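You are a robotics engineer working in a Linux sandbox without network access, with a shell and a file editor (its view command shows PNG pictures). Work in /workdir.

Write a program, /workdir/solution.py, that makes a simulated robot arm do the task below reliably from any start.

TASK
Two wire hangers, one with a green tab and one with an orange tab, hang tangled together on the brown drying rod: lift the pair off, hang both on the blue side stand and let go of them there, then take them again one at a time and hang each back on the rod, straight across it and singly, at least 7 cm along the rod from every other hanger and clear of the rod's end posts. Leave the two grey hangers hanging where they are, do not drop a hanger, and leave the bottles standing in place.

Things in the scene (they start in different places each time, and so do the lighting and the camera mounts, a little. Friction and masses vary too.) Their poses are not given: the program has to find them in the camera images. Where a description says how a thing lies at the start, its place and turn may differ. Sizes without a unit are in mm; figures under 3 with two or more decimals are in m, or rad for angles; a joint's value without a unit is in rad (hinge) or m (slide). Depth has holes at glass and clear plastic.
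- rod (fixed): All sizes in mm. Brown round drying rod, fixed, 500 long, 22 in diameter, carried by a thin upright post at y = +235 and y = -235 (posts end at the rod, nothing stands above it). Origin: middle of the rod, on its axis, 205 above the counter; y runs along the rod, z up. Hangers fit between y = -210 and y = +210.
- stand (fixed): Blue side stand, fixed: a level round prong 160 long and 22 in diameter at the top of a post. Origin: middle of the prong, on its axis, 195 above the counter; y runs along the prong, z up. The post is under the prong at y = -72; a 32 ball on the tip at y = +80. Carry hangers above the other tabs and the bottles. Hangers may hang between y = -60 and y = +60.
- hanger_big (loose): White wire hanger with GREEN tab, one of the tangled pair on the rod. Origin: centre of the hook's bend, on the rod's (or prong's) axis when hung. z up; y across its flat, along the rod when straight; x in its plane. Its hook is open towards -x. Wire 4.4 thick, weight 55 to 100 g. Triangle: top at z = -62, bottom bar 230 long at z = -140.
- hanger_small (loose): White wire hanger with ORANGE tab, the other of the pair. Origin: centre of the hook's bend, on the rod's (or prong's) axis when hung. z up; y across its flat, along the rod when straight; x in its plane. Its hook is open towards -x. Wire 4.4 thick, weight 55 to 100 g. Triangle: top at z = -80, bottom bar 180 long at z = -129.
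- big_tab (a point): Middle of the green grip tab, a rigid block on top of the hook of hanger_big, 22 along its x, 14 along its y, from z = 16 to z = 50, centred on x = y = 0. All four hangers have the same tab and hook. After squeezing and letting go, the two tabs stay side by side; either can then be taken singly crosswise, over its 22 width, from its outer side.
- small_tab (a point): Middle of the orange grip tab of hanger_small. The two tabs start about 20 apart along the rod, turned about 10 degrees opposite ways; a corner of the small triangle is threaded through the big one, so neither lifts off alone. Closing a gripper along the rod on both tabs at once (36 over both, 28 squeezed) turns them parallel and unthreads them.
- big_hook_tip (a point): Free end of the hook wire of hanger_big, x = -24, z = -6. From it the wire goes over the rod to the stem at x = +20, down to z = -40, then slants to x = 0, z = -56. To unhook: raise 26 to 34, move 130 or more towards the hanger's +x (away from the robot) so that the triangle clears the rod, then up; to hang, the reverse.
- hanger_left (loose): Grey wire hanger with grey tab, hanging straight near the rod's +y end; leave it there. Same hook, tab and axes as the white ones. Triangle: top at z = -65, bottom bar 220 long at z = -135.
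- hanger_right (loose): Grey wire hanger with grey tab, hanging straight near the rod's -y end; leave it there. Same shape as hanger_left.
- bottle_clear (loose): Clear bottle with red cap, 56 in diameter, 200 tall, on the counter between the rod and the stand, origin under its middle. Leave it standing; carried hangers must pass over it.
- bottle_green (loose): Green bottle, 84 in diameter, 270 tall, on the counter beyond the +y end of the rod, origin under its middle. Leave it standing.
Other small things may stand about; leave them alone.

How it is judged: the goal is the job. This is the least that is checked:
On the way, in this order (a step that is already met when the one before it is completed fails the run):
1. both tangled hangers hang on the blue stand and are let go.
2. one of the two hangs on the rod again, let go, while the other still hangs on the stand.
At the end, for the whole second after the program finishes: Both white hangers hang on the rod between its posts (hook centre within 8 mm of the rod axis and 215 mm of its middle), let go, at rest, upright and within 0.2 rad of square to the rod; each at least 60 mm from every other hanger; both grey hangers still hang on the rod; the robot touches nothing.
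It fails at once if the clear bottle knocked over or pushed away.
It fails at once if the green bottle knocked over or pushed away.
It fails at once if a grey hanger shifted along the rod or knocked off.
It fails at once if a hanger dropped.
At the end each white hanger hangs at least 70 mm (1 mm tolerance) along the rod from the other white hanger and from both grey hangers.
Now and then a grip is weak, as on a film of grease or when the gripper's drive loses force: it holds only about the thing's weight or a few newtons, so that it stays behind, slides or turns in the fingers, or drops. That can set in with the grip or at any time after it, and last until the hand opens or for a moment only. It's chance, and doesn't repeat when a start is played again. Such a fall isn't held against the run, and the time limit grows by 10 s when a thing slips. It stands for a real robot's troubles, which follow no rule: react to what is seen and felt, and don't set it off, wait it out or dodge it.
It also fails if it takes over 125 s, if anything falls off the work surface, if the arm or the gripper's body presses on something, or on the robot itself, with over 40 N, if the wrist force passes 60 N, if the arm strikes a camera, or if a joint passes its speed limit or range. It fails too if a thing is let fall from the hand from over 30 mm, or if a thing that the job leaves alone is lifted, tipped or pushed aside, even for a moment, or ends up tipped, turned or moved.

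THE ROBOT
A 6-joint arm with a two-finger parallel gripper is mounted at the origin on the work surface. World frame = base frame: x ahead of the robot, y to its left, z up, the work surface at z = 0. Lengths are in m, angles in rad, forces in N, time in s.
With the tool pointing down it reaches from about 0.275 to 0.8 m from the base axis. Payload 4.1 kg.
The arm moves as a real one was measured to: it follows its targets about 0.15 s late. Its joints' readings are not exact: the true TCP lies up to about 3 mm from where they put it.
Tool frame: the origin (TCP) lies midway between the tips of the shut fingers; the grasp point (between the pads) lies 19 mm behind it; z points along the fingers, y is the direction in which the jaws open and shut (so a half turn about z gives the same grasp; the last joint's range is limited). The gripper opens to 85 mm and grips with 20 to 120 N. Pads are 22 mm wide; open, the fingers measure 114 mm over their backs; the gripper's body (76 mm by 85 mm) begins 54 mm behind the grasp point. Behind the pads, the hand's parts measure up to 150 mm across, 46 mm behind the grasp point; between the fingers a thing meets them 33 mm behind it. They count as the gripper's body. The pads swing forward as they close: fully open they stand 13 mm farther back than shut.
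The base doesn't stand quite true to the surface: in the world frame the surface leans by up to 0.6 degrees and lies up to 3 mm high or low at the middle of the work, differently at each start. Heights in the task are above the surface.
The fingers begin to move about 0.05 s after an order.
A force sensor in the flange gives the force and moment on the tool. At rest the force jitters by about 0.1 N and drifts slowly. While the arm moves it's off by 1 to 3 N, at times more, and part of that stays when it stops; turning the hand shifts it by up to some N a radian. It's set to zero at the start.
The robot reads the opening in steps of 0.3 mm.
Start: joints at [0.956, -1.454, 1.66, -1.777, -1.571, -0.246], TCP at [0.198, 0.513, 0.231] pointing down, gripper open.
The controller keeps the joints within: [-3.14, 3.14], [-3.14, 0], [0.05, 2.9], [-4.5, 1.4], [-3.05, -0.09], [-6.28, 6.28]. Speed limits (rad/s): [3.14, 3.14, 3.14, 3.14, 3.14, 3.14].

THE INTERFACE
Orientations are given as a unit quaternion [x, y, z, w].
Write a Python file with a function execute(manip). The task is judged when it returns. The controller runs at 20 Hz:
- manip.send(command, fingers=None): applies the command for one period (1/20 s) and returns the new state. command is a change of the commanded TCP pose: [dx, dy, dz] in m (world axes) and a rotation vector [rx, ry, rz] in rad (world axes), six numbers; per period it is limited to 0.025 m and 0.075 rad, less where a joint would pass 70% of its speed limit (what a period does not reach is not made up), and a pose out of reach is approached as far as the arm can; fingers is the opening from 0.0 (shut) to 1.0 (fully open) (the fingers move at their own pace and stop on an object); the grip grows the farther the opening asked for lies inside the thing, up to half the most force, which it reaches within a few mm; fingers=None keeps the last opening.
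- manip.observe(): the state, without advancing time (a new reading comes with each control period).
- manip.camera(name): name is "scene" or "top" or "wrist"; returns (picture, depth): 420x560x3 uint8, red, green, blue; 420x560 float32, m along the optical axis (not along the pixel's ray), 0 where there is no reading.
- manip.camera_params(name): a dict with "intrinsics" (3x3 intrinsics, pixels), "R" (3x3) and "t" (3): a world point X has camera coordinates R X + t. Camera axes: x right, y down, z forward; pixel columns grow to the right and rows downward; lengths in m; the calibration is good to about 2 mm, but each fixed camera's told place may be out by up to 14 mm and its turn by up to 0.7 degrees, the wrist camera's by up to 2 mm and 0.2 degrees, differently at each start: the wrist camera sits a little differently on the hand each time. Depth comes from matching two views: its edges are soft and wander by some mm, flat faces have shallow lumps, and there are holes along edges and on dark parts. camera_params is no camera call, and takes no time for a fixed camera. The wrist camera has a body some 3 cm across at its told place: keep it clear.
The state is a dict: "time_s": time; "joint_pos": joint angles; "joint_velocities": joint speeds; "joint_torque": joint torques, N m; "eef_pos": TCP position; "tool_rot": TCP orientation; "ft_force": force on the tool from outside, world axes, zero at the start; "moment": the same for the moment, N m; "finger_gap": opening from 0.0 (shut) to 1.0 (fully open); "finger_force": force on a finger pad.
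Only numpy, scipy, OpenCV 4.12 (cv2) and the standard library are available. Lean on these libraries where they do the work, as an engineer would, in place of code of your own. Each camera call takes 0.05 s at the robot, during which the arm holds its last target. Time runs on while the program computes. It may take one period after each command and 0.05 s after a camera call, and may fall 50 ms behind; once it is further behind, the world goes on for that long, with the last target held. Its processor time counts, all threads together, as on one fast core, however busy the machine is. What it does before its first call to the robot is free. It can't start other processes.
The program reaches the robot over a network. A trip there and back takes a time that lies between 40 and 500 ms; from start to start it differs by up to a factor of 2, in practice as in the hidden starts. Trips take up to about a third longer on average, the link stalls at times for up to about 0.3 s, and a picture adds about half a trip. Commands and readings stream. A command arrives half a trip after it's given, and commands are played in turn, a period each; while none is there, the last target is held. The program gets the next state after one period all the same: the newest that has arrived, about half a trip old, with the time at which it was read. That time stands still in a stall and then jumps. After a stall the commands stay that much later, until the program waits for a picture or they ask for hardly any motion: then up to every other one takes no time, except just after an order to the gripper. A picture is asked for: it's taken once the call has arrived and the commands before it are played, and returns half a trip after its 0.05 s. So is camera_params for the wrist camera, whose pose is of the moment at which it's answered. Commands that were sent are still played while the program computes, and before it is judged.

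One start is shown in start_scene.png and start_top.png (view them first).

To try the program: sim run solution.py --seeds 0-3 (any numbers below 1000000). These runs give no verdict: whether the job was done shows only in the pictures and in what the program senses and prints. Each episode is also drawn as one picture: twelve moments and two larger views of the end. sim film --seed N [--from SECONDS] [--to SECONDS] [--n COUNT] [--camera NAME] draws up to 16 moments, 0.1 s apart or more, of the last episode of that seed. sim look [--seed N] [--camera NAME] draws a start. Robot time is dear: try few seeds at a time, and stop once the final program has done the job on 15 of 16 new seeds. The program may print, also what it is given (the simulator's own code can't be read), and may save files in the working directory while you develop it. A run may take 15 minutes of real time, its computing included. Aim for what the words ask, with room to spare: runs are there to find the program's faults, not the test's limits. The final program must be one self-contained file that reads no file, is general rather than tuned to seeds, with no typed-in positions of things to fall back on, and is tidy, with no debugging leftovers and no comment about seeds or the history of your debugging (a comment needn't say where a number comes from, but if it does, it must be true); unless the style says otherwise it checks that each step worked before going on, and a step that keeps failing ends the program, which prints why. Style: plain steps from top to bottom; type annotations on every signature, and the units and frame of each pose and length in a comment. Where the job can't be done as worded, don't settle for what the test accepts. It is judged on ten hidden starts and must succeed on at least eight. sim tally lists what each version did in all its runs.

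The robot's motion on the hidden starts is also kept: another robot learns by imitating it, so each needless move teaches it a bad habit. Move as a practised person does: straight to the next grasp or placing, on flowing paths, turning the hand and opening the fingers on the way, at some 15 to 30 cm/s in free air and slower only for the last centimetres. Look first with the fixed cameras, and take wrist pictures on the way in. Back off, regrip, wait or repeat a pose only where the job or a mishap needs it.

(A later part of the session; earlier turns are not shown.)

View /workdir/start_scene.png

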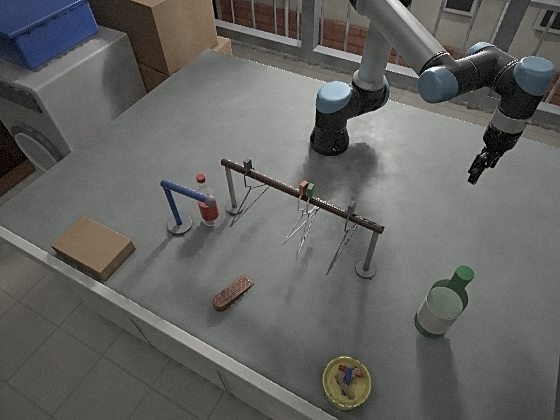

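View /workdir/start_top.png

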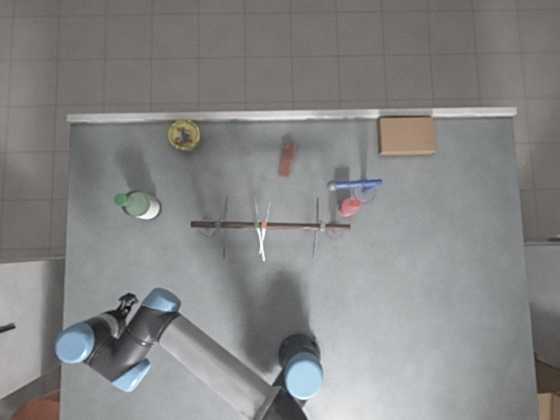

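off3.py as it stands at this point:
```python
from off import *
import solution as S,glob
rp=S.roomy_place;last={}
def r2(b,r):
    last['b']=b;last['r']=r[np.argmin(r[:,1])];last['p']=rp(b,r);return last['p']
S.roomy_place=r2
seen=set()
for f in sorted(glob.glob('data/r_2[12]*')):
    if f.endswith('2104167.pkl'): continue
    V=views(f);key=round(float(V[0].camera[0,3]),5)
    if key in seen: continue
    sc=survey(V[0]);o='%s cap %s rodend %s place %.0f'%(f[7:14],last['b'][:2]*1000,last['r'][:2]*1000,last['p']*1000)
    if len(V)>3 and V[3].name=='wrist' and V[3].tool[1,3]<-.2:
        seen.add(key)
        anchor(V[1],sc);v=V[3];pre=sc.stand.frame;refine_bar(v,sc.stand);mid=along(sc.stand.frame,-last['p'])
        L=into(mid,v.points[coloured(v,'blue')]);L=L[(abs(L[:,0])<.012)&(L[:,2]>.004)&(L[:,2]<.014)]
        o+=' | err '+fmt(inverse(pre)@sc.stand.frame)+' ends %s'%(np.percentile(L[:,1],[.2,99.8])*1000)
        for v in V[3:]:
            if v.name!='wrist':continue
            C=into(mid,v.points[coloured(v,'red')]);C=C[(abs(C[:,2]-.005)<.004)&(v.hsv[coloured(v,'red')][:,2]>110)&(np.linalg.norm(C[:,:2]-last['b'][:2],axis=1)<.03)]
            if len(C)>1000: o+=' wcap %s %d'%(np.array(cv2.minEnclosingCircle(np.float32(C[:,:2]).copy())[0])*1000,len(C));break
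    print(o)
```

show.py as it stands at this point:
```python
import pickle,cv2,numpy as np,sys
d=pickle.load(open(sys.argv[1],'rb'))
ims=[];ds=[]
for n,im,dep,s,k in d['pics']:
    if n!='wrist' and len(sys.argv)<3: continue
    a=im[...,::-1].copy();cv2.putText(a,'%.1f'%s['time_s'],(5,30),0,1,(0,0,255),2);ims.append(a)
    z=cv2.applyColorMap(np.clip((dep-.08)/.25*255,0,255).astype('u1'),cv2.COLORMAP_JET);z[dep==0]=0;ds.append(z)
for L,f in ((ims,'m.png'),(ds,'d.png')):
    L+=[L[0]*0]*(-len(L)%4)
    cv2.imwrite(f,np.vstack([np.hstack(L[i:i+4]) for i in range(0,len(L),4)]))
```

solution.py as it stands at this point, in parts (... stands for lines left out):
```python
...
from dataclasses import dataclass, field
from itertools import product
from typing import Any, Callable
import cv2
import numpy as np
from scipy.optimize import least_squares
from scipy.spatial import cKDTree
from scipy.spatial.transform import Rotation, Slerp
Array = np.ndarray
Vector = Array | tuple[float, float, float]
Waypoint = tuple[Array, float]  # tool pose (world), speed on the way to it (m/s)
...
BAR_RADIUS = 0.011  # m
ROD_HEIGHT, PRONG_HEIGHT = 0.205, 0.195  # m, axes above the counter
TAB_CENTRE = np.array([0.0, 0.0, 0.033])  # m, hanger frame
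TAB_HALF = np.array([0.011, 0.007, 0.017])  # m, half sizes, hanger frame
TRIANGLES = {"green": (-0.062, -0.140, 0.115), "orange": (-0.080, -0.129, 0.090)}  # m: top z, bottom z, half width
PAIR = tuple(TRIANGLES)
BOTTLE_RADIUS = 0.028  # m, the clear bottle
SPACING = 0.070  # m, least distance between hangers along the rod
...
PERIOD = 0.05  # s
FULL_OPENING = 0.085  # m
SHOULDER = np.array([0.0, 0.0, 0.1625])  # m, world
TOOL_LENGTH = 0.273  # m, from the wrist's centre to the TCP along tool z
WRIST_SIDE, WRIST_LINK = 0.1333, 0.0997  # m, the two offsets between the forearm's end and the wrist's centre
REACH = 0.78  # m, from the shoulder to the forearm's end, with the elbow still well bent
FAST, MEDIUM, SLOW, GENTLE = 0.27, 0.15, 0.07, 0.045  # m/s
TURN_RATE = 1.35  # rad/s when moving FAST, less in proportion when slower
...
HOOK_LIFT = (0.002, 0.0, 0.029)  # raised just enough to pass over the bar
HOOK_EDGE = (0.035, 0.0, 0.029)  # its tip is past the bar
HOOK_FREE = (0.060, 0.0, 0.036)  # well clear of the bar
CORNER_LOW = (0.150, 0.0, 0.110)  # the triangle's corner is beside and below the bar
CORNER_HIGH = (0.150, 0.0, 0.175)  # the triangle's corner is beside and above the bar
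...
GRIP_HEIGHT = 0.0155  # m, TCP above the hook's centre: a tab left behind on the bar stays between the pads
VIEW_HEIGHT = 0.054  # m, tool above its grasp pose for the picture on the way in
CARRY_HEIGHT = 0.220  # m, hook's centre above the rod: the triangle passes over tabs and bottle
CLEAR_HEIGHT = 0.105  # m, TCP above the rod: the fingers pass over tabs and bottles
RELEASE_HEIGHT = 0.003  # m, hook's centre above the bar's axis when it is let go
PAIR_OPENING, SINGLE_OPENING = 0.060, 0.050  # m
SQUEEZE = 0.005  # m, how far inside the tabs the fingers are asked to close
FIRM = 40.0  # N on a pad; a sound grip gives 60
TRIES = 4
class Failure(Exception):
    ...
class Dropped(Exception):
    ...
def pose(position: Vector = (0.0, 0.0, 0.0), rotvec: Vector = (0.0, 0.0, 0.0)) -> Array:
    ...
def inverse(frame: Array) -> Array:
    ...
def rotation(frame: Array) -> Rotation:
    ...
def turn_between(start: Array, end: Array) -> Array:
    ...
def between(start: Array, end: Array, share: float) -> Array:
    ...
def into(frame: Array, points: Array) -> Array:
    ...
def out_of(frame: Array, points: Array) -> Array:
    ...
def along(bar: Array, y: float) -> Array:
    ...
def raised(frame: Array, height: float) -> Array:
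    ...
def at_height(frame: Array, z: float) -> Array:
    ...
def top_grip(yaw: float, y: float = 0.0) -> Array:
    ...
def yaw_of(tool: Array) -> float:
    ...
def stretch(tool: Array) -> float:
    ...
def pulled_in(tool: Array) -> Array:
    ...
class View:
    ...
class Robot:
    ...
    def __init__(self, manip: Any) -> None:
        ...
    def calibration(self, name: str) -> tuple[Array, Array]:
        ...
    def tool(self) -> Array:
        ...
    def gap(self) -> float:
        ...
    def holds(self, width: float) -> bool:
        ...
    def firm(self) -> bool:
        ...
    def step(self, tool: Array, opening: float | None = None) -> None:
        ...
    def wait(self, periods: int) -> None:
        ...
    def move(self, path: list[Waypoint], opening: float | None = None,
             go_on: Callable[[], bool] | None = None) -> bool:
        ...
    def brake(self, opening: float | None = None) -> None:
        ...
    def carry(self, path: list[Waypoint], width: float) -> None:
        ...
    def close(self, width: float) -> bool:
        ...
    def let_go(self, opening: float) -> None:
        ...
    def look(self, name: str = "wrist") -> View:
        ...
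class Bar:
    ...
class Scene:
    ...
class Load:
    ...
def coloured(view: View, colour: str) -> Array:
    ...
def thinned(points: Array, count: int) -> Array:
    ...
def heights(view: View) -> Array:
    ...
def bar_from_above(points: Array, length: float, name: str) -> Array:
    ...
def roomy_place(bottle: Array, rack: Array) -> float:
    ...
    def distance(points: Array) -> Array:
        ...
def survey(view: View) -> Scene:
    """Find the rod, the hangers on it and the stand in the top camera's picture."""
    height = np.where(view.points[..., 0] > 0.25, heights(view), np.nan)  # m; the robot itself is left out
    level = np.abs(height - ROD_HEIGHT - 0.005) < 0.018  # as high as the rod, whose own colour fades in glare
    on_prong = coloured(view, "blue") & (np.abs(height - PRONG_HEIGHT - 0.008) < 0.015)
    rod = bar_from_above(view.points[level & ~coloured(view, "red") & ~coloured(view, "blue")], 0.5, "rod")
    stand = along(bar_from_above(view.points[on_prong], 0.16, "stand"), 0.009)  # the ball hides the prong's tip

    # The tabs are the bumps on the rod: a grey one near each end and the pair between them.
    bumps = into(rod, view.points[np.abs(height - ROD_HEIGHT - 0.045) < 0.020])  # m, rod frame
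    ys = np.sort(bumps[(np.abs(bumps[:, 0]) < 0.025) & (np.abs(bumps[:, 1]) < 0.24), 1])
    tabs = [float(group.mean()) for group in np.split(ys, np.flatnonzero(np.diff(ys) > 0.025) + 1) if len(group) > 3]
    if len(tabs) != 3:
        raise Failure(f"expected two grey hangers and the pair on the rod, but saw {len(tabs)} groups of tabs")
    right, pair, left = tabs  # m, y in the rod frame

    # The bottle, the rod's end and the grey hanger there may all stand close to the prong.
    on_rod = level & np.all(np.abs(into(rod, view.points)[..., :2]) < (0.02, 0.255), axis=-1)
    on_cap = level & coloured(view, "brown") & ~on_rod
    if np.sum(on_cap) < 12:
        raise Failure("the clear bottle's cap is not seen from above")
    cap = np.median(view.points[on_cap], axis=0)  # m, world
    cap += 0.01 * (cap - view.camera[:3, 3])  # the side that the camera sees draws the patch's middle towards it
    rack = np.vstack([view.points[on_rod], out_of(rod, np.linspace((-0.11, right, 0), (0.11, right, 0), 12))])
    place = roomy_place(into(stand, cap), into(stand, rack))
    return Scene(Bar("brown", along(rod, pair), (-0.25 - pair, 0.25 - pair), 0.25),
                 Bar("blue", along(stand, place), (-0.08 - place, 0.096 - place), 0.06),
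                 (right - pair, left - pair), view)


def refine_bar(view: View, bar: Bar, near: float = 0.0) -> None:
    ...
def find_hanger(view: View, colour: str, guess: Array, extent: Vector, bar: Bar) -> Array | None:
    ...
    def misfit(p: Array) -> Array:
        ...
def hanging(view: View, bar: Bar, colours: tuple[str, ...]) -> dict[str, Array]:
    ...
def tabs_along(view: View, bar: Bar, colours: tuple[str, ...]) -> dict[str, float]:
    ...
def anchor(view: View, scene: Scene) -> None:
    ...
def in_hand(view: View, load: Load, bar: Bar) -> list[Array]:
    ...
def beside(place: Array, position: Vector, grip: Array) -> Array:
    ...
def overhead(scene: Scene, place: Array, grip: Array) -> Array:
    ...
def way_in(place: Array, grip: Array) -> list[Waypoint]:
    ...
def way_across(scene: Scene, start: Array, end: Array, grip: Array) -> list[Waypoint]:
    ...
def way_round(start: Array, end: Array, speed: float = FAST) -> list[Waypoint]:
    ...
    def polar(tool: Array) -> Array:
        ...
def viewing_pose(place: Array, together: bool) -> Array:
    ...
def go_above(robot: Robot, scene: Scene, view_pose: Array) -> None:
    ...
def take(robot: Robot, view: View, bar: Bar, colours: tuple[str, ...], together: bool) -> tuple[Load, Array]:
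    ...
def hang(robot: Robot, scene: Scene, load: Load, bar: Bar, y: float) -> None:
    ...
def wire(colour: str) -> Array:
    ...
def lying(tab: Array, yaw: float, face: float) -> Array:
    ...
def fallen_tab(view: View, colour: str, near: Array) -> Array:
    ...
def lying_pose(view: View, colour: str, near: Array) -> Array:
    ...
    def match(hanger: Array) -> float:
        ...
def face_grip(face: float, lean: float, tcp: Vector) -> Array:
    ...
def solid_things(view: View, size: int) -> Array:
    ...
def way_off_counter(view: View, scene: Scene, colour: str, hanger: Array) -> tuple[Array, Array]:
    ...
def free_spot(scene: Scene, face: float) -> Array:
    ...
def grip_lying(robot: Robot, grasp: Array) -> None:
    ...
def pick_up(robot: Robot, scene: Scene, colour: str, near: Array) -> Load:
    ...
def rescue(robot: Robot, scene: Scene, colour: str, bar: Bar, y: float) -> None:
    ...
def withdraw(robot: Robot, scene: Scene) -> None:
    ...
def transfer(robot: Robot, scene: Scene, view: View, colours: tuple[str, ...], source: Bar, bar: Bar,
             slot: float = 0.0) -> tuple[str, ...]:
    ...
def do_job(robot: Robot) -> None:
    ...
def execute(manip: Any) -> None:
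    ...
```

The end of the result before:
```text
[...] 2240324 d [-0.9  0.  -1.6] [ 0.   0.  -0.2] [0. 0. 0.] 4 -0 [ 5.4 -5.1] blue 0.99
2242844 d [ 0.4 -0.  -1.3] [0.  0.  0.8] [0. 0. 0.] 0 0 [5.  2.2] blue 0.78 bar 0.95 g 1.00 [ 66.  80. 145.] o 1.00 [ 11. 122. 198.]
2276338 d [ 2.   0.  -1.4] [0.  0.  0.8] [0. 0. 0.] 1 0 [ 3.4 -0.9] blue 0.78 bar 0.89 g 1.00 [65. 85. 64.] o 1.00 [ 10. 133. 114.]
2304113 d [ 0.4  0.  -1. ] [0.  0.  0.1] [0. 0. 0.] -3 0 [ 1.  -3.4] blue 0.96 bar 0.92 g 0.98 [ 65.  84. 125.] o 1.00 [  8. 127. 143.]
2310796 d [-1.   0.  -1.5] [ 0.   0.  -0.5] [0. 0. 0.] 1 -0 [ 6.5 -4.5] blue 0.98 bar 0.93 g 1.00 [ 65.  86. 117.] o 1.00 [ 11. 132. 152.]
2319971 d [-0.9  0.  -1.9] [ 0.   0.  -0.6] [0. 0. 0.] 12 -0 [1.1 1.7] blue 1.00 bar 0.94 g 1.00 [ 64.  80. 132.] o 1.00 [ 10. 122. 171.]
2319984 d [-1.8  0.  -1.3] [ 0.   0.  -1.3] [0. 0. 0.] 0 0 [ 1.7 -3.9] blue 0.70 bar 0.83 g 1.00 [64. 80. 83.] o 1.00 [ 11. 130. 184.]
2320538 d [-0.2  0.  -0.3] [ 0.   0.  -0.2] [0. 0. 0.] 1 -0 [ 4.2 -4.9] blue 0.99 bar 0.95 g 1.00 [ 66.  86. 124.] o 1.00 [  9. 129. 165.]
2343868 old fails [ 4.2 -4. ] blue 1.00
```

```bash
cd /workdir; sed -i 's/(hue < 125) \& (saturation > 65)/(hue < 125) \& (saturation > 45)/; s/(saturation > 60) \& (value > 15)/(saturation > 55) \& (value > 15)/' solution.py; OMP_NUM_THREADS=1 python3 off5.py | grep -o "blue.*bar ...." | sort | head -4;  sed -i "s/r_2\[12\]/r_2[123]/" off3.py; OMP_NUM_THREADS=1 python3 off3.py | grep err | cut -c1-150; python3 show.py data/r_2144940.pkl
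```

View /workdir/m.png

```text
blue 0.83 bar 0.90
blue 0.96 bar 0.91
blue 0.97 bar 0.90
blue 0.99 bar 0.91
2129037 cap [-118.6  -61. ] rodend [-54.1  78.9] place 21 | err [-1.2 -0.   2.8] [0.  0.  0.5] ends [-83.2  64.2]
2129324 cap [ 67.6 174.5] rodend [-81.2 190.9] place 6 | err [ 1.7  0.  -0. ] [0.  0.  0.1] ends [-83.   64.8]
2129987 cap [137.7 152. ] rodend [ 34.4 201.6] place 6 | err [-1.7  0.  -1.5] [ 0.   0.  -1.7] ends [-86.   60.6] wcap [132.  148.9] 1341
2129992 cap [-94.9  91.2] rodend [74.8 37.5] place -23 | err [-4.6 -0.  -4. ] [0.  0.  1.1] ends [-81.2  65.2]
2141244 cap [-86.7 120.1] rodend [ 36.2 125.8] place -1 | err [-1.2  0.  -0.9] [ 0.   0.  -1.4] ends [-86.9  60.3]
2141425 cap [113.7 264.2] rodend [-44.9 404.9] place 6 | err [-7.4  0.  -2.5] [0.  0.  0.7] ends [-84.2  63. ]
2141801 cap [74.7 50.9] rodend [142.7  91.2] place -28 | err [-0.7  0.  -0.7] [ 0.   0.  -0.4] ends [-82.5  64.3] wcap [73.2 49.2] 2249
2141904 cap [  5.8 109.2] rodend [ 55.5 236.5] place -5 | err [-9.9 -0.  -6.5] [0.  0.  1.1] ends [-80.7  66.4] wcap [  9.9 106.3] 2838
2144652 cap [62.5 55.6] rodend [ 82.8 102. ] place -26 | err [-0.6  0.  -1.7] [0. 0. 1.] ends [-79.8  67.5] wcap [64.3 55.9] 2151
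2144713 cap [-79.1 213.3] rodend [-46.5 258.3] place 6 | err [0.5 0.  4.3] [0.  0.  0.1] ends [-80.1  66.2]
2144940 cap [ 48.8 158. ] rodend [ 46.7 284.3] place 6 | err [-2.9 -0.   1.6] [ 0.   0.  -1.2] ends [-81.4  66.6]
2144956 cap [209.4  95.5] rodend [137.1 162. ] place -10 | err [-6.1  0.  -2. ] [ 0.   0.  -0.7] ends [-79.7  67.6]
2149212 cap [106.5 184.2] rodend [161.9 308.3] place 6 | err [-5.   0.  -7.7] [ 0.   0.  -0.5] ends [-78.9  68.4]
2149335 cap [ 35.5 152.7] rodend [ 79.4 266.9] place 6 | err [-6.1  0.   0.1] [ 0.   0.  -1.3] ends [-81.2  65.3]
2150125 cap [ 21.4 177.5] rodend [  7.6 252. ] place 6 | err [-2.2  0.  -1. ] [ 0.  0. -0.] ends [-81.  65.]
2150539 cap [ 89.7 233.4] rodend [-10.8 362.3] place 6 | err [-1.9  0.   4.3] [ 0.   0.  -1.2] ends [-79.7  67.4]
2229266 cap [-59.   96.1] rodend [-12.1 207.7] place -10 | err [-5.7  0.   0.6] [ 0.   0.  -1.1] ends [-76.2  71.4] wcap [-62.2 100.3] 2622
2239646 cap [262.1  22.1] rodend [136.3  62.4] place -40 | err [-5.5  0.  -5.9] [ 0.   0.  -0.3] ends [-77.1  69.9]
2276338 cap [83.8 39.3] rodend [ -9.1 241.3] place -33 | err [-5.   0.  -5.7] [0.  0.  0.1] ends [-81.   66.3] wcap [88.8 37.7] 2036
2304113 cap [149.   77.9] rodend [  0.5 140.3] place -18 | err [ 2.7  0.  -1.9] [ 0.   0.  -1.5] ends [-77.7  69. ] wcap [147.   81.4] 1027
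2310796 cap [42.  75.6] rodend [ 81.6 145.7] place -18 | err [-7.5 -0.  -0.4] [ 0.   0.  -1.6] ends [-78.7  67.4] wcap [42.8 75.1] 2455
2319971 cap [74.4 83.7] rodend [ 19.1 285.1] place -15 | err [-4.8  0.  -0.8] [ 0.   0.  -1.1] ends [-83.2  63.3] wcap [71.6 82.7] 2318
2319984 cap [-33.6 300. ] rodend [144.6 158.3] place 6 | err [-7.8 -0.  -0. ] [ 0.   0.  -0.9] ends [-77.2  69.6]
2320538 cap [194.2  -7.1] rodend [ 27. 137.] place 44 | err [-6.   0.  -5.8] [ 0.   0.  -0.5] ends [-45.8  67.4]
```

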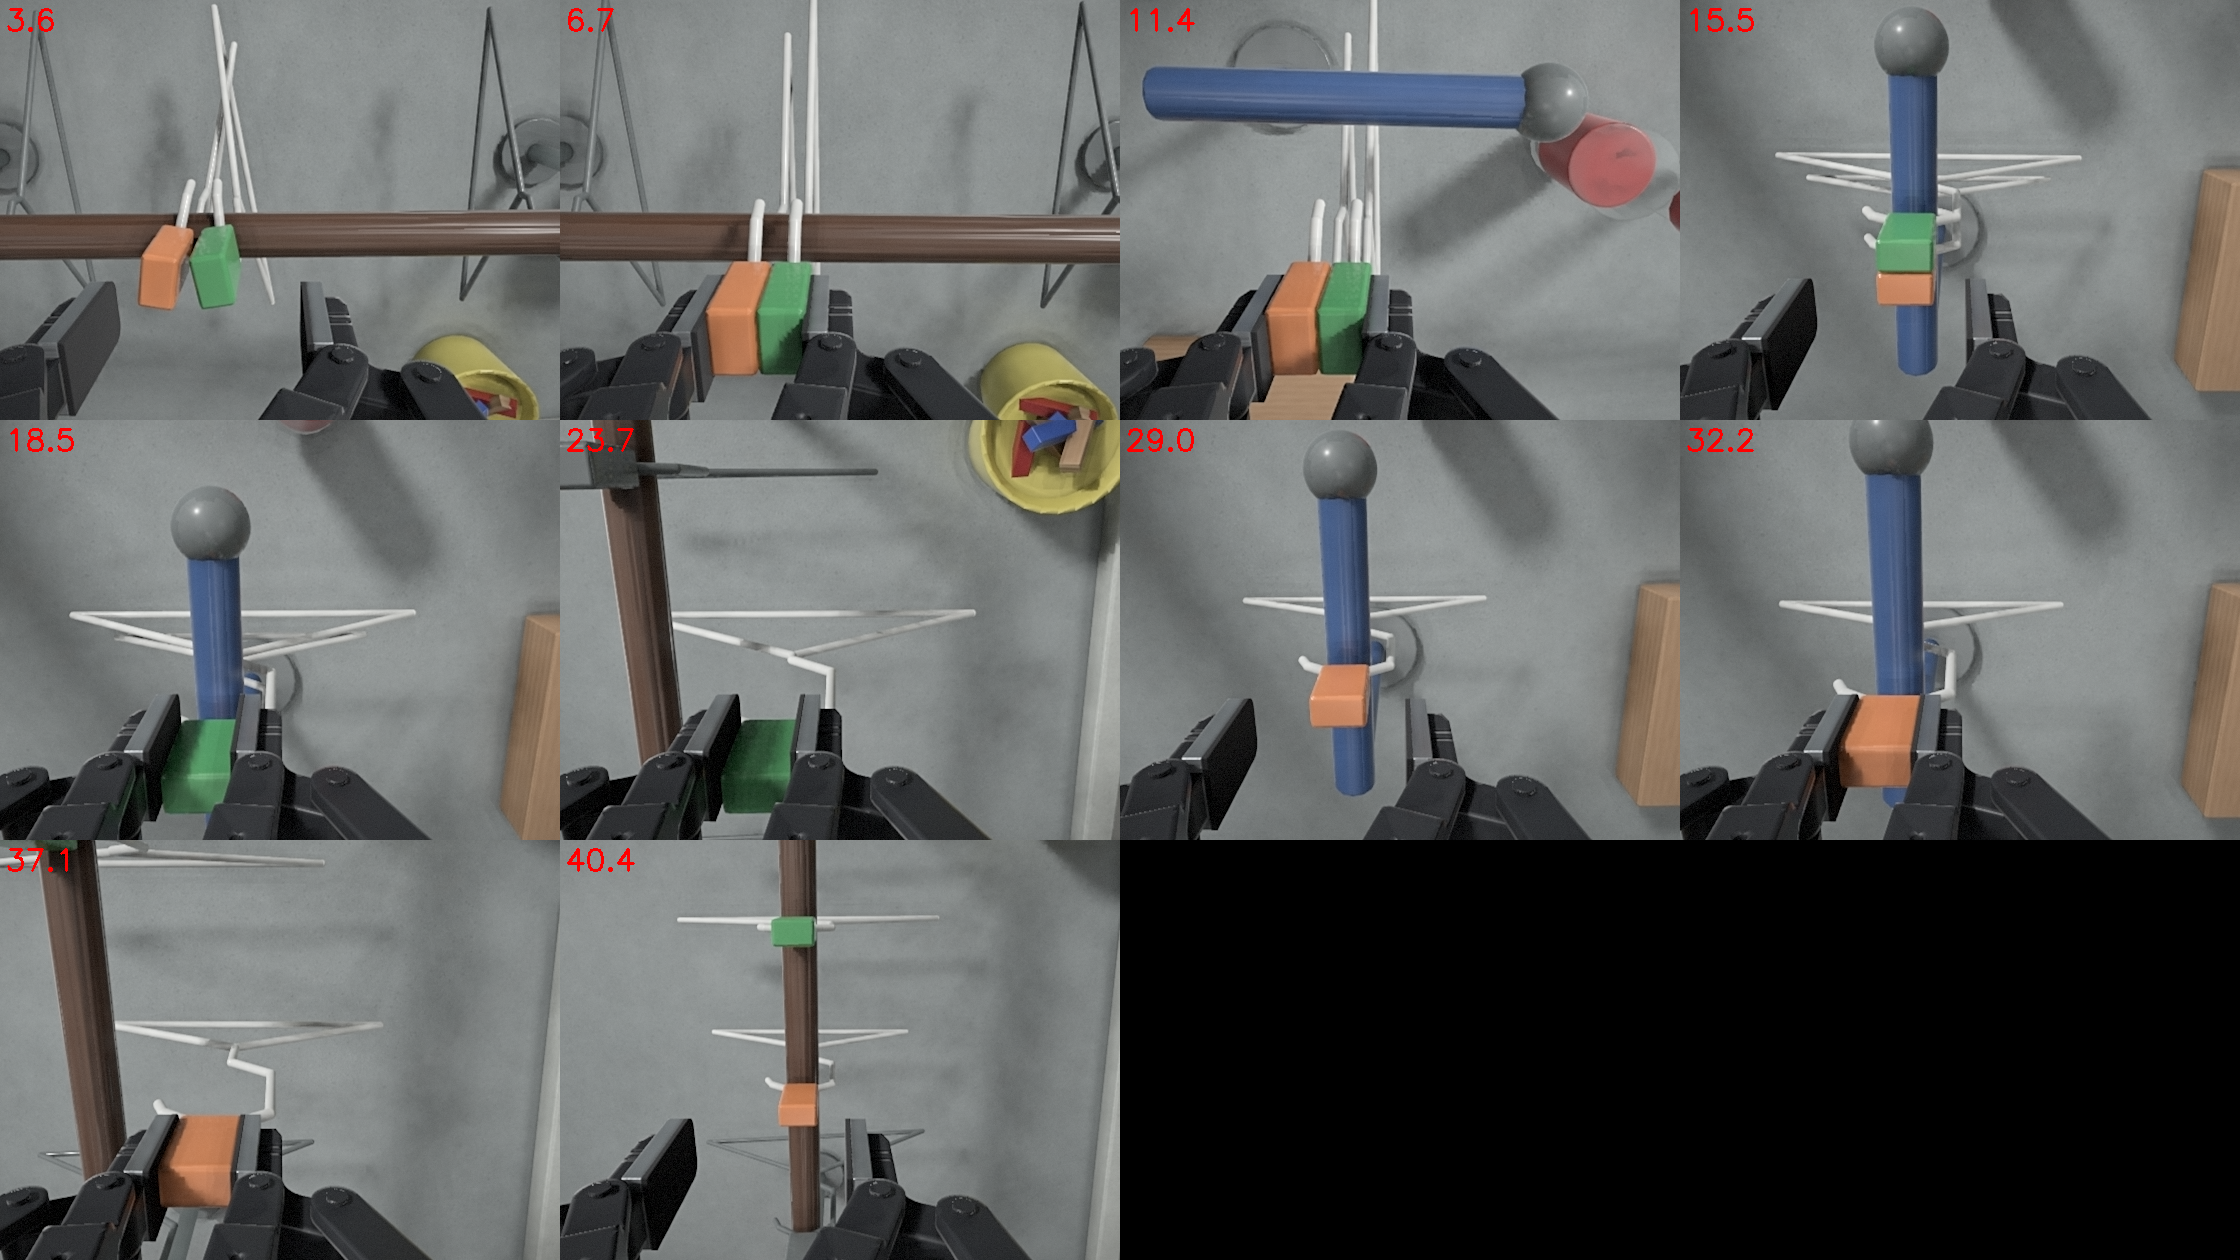

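```bash
cd /workdir; sed -i 's/"stand"), 0.009)/"stand"), 0.0075)/' solution.py; sim run solution.py --seeds 115-123 | tee f3.txt | grep -v -e drawn -e printed
```

```text
seed 115: ran (40.89 s)
  peaks (forces smoothed over 0.04 s; joint_speed as a share of its limit): {'wrist_N': 5.7, 'joint_speed': 0.58}
    done: both hangers hang singly on the rod
seed 116: ran (40.38 s)
  peaks (forces smoothed over 0.04 s; joint_speed as a share of its limit): {'wrist_N': 5.54, 'joint_speed': 0.57}
    done: both hangers hang singly on the rod
seed 117: ran (41.73 s)
  peaks (forces smoothed over 0.04 s; joint_speed as a share of its limit): {'wrist_N': 9.38, 'joint_speed': 0.59}
    done: both hangers hang singly on the rod
seed 118: ran (38.77 s)
  peaks (forces smoothed over 0.04 s; joint_speed as a share of its limit): {'wrist_N': 5.98, 'joint_speed': 0.49}
    done: both hangers hang singly on the rod
seed 119: ran (39.86 s, 0.05 s of it while the program computed)
  peaks (forces smoothed over 0.04 s; joint_speed as a share of its limit): {'wrist_N': 13.72, 'joint_speed': 0.49}
    done: both hangers hang singly on the rod
seed 120: ran (39.83 s, 0.06 s of it while the program computed)
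  peaks (forces smoothed over 0.04 s; joint_speed as a share of its limit): {'wrist_N': 4.52, 'joint_speed': 0.52}
    done: both hangers hang singly on the rod
seed 121: ran (42.31 s, 0.08 s of it while the program computed)
  peaks (forces smoothed over 0.04 s; joint_speed as a share of its limit): {'wrist_N': 14.56, 'joint_speed': 0.59}
    done: both hangers hang singly on the rod
seed 122: ran (39.66 s, 0.06 s of it while the program computed)
  peaks (forces smoothed over 0.04 s; joint_speed as a share of its limit): {'wrist_N': 8.8, 'joint_speed': 0.5}
    done: both hangers hang singly on the rod
seed 123: ran (45.79 s, 0.06 s of it while the program computed)
  peaks (forces smoothed over 0.04 s; joint_speed as a share of its limit): {'wrist_N': 5.5, 'joint_speed': 0.49}
    weak grip on orange: taking hold again
    done: both hangers hang singly on the rod
9 run
```

```bash
cd /workdir; sim run solution.py --seeds 124-131 | tee f4.txt | grep -v -e drawn -e printed; sim tally | tail -2; python3 -c "
import cv2,re,numpy as np
fs=re.findall(r'picture: (\S+)',open('f3.txt').read()+open('f4.txt').read())
L=[cv2.resize(cv2.imread(f)[675:],(660,248)) for f in fs]
for m,f in zip(L,fs): cv2.putText(m,f[-7:-4],(250,30),0,.9,(0,0,255),2)
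L+=[L[0]*0]*(18-len(L))
cv2.imwrite('m.png',np.vstack([np.hstack(L[i:i+3]) for i in range(0,18,3)]))"
```

View /workdir/m.png

```text
seed 124: ran (48.13 s, 0.05 s of it while the program computed)
  peaks (forces smoothed over 0.04 s; joint_speed as a share of its limit): {'wrist_N': 9.18, 'joint_speed': 0.55}
    weak grip on green: taking hold again
    done: both hangers hang singly on the rod
seed 125: ran (41.02 s, 0.05 s of it while the program computed)
  peaks (forces smoothed over 0.04 s; joint_speed as a share of its limit): {'wrist_N': 12.9, 'joint_speed': 0.45}
    done: both hangers hang singly on the rod
seed 126: ran (45.41 s, 0.05 s of it while the program computed)
  peaks (forces smoothed over 0.04 s; joint_speed as a share of its limit): {'wrist_N': 5.68, 'joint_speed': 0.53}
    weak grip on orange: taking hold again
    done: both hangers hang singly on the rod
seed 127: ran (38.89 s, 0.05 s of it while the program computed)
  peaks (forces smoothed over 0.04 s; joint_speed as a share of its limit): {'wrist_N': 5.26, 'joint_speed': 0.5}
    done: both hangers hang singly on the rod
seed 128: ran (44.25 s, 0.05 s of it while the program computed)
  peaks (forces smoothed over 0.04 s; joint_speed as a share of its limit): {'wrist_N': 13.91, 'joint_speed': 0.54}
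    done: both hangers hang singly on the rod
seed 129: ran (42.13 s)
  peaks (forces smoothed over 0.04 s; joint_speed as a share of its limit): {'wrist_N': 4.29, 'joint_speed': 0.48}
    done: both hangers hang singly on the rod
seed 130: ran (41.68 s, 0.05 s of it while the program computed)
  peaks (forces smoothed over 0.04 s; joint_speed as a share of its limit): {'wrist_N': 18.66, 'joint_speed': 0.51}
    done: both hangers hang singly on the rod
seed 131: ran (39.98 s, 0.06 s of it while the program computed)
  peaks (forces smoothed over 0.04 s; joint_speed as a share of its limit): {'wrist_N': 9.83, 'joint_speed': 0.55}
    done: both hangers hang singly on the rod
8 run
version 28, dev.py: 1 runs, on seeds 115; peak wrist force 0 N, highest fall 0 mm, largest shift of a thing to be left alone 0 mm
version 29, solution.py as it stands: 17 runs, on seeds 115-131; peak wrist force 19 N, highest fall 2 mm, largest shift of a thing to be left alone 1 mm
```

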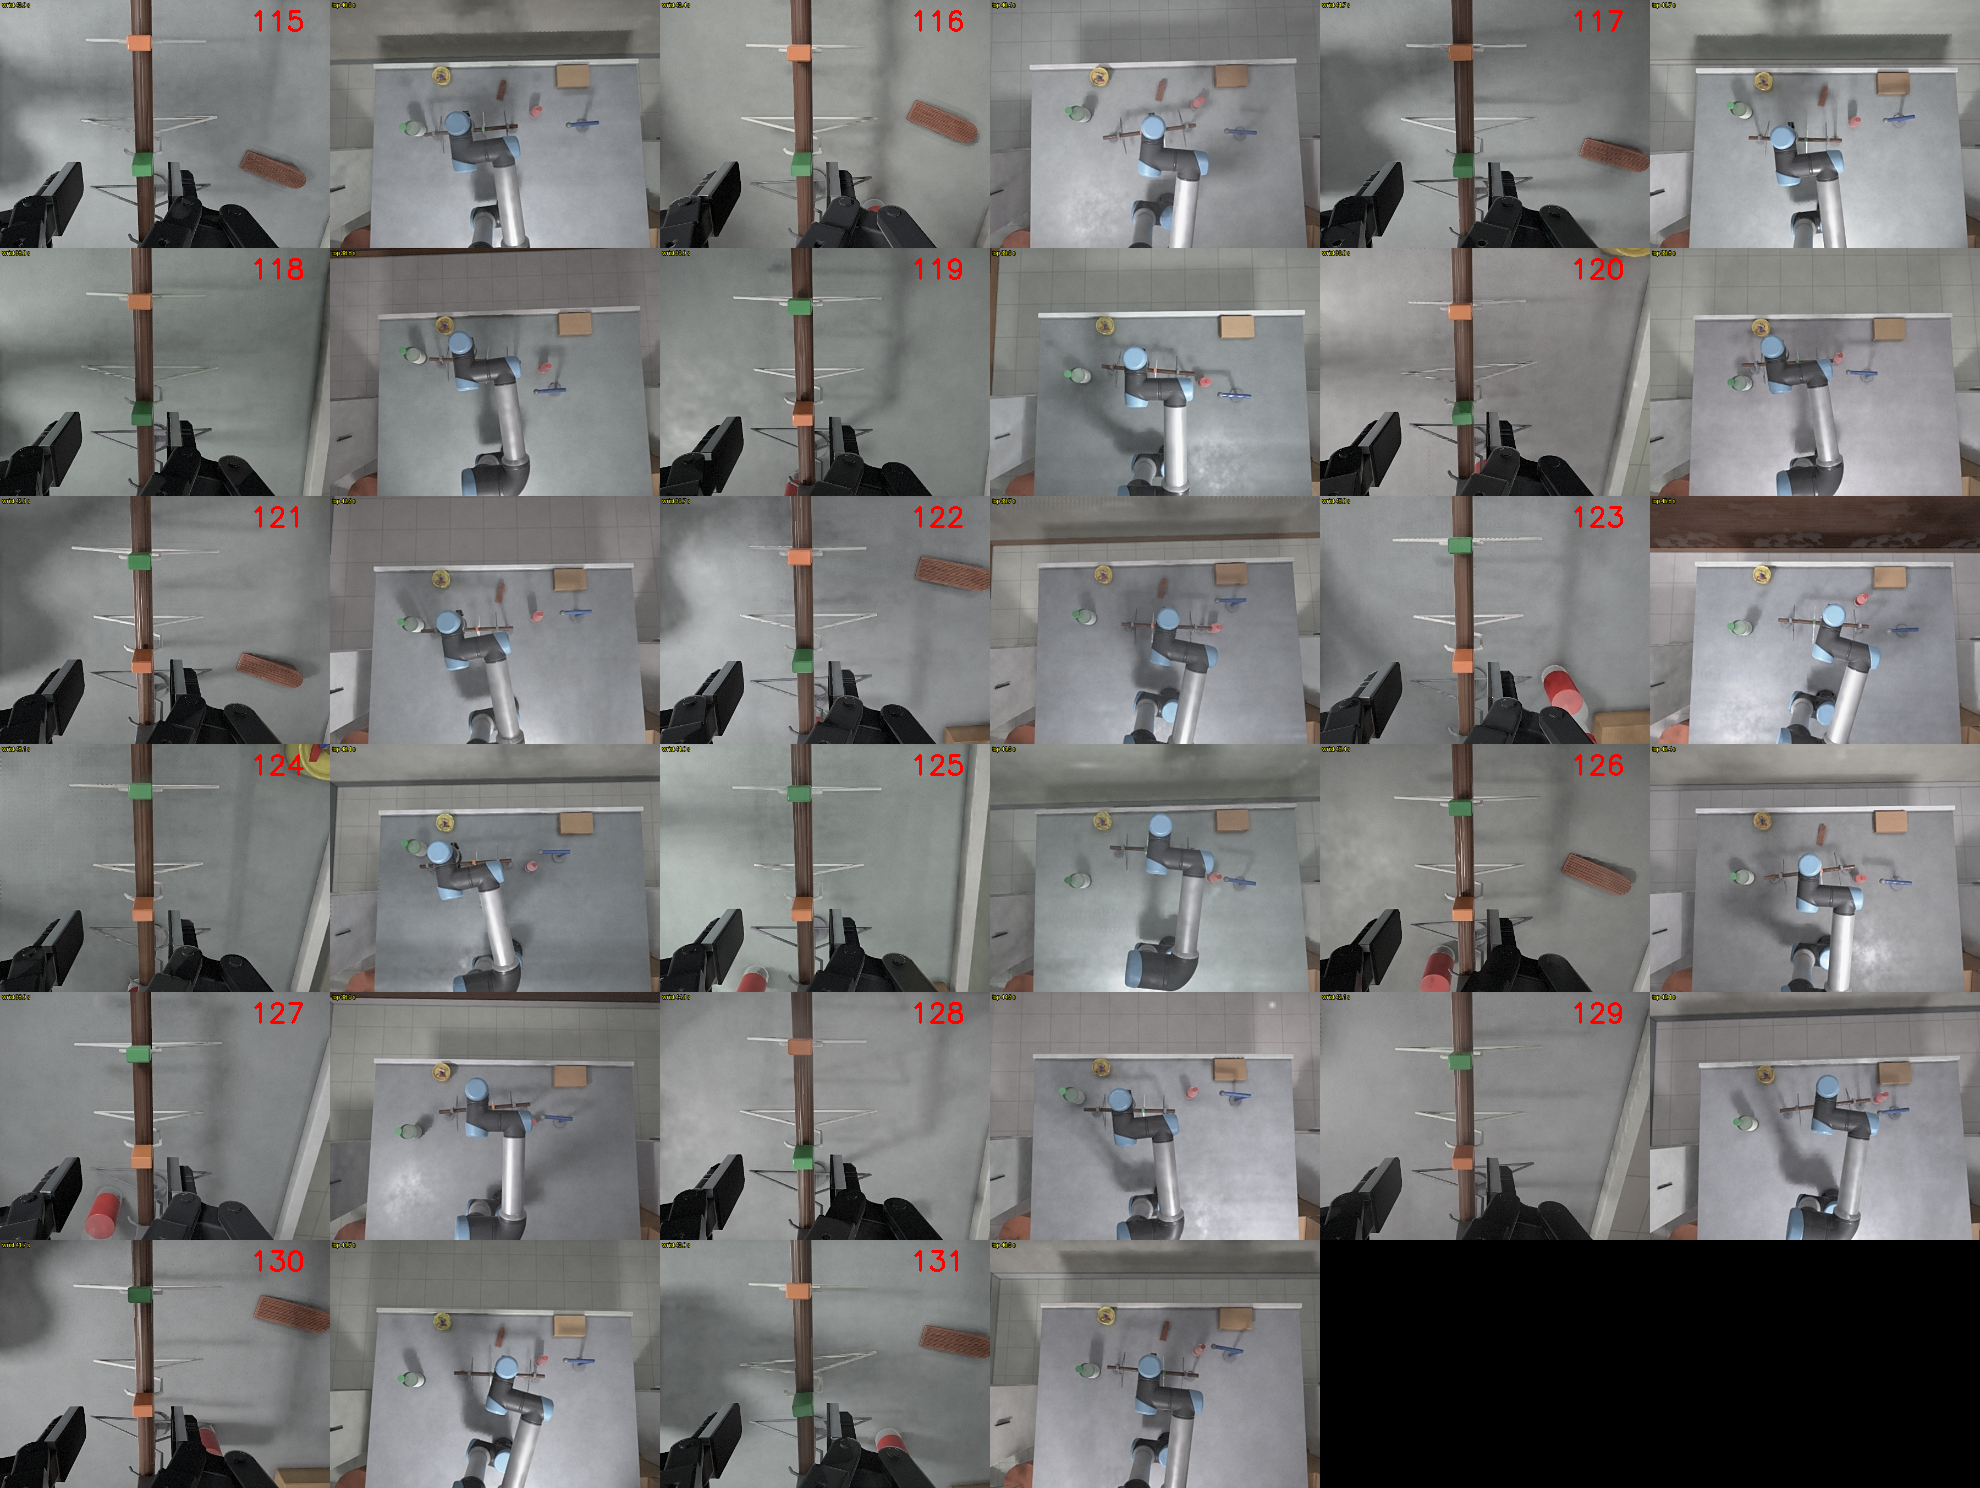

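```bash
cd /workdir && sim tally | tail -40; python3 -m py_compile solution.py && wc -l solution.py; grep -niE "seed|debug|open\(|np\.save|imwrite" solution.py
```

```text
versions 1-17: 35 runs
version 18, dev.py: 1 runs, on seeds 1; peak wrist force 5 N, highest fall 2 mm, largest shift of a thing to be left alone 0 mm
version 19, dev.py: 1 runs, on seeds 34; peak wrist force 5 N, highest fall 2 mm, largest shift of a thing to be left alone 0 mm
version 20, dev.py: 1 runs, on seeds 22; peak wrist force 10 N, highest fall 5 mm, largest shift of a thing to be left alone 5 mm
version 21, dev.py: 1 runs, on seeds 23; peak wrist force 60 N, highest fall 10 mm, largest shift of a thing to be left alone 0 mm
version 22, dev.py: 1 runs, on seeds 25; peak wrist force 60 N, highest fall 14 mm, largest shift of a thing to be left alone 0 mm
version 23, dev.py: 1 runs, on seeds 23; peak wrist force 10 N, highest fall 0 mm, largest shift of a thing to be left alone 0 mm
version 24, dev.py: 1 runs, on seeds 25; peak wrist force 61 N, highest fall 12 mm, largest shift of a thing to be left alone 0 mm
version 25, dev.py: 1 runs, on seeds 36; peak wrist force 14 N, highest fall 8 mm, largest shift of a thing to be left alone 0 mm
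version 26, dev.py: 3 runs, on seeds 37-39; peak wrist force 12 N, highest fall 1 mm, largest shift of a thing to be left alone 0 mm
version 27, solution.py: 16 runs, on seeds 100-115; peak wrist force 18 N, highest fall 2 mm, largest shift of a thing to be left alone 0 mm
version 28, dev.py: 1 runs, on seeds 115; peak wrist force 0 N, highest fall 0 mm, largest shift of a thing to be left alone 0 mm
version 29, solution.py as it stands: 17 runs, on seeds 115-131; peak wrist force 19 N, highest fall 2 mm, largest shift of a thing to be left alone 1 mm
897 solution.py
```

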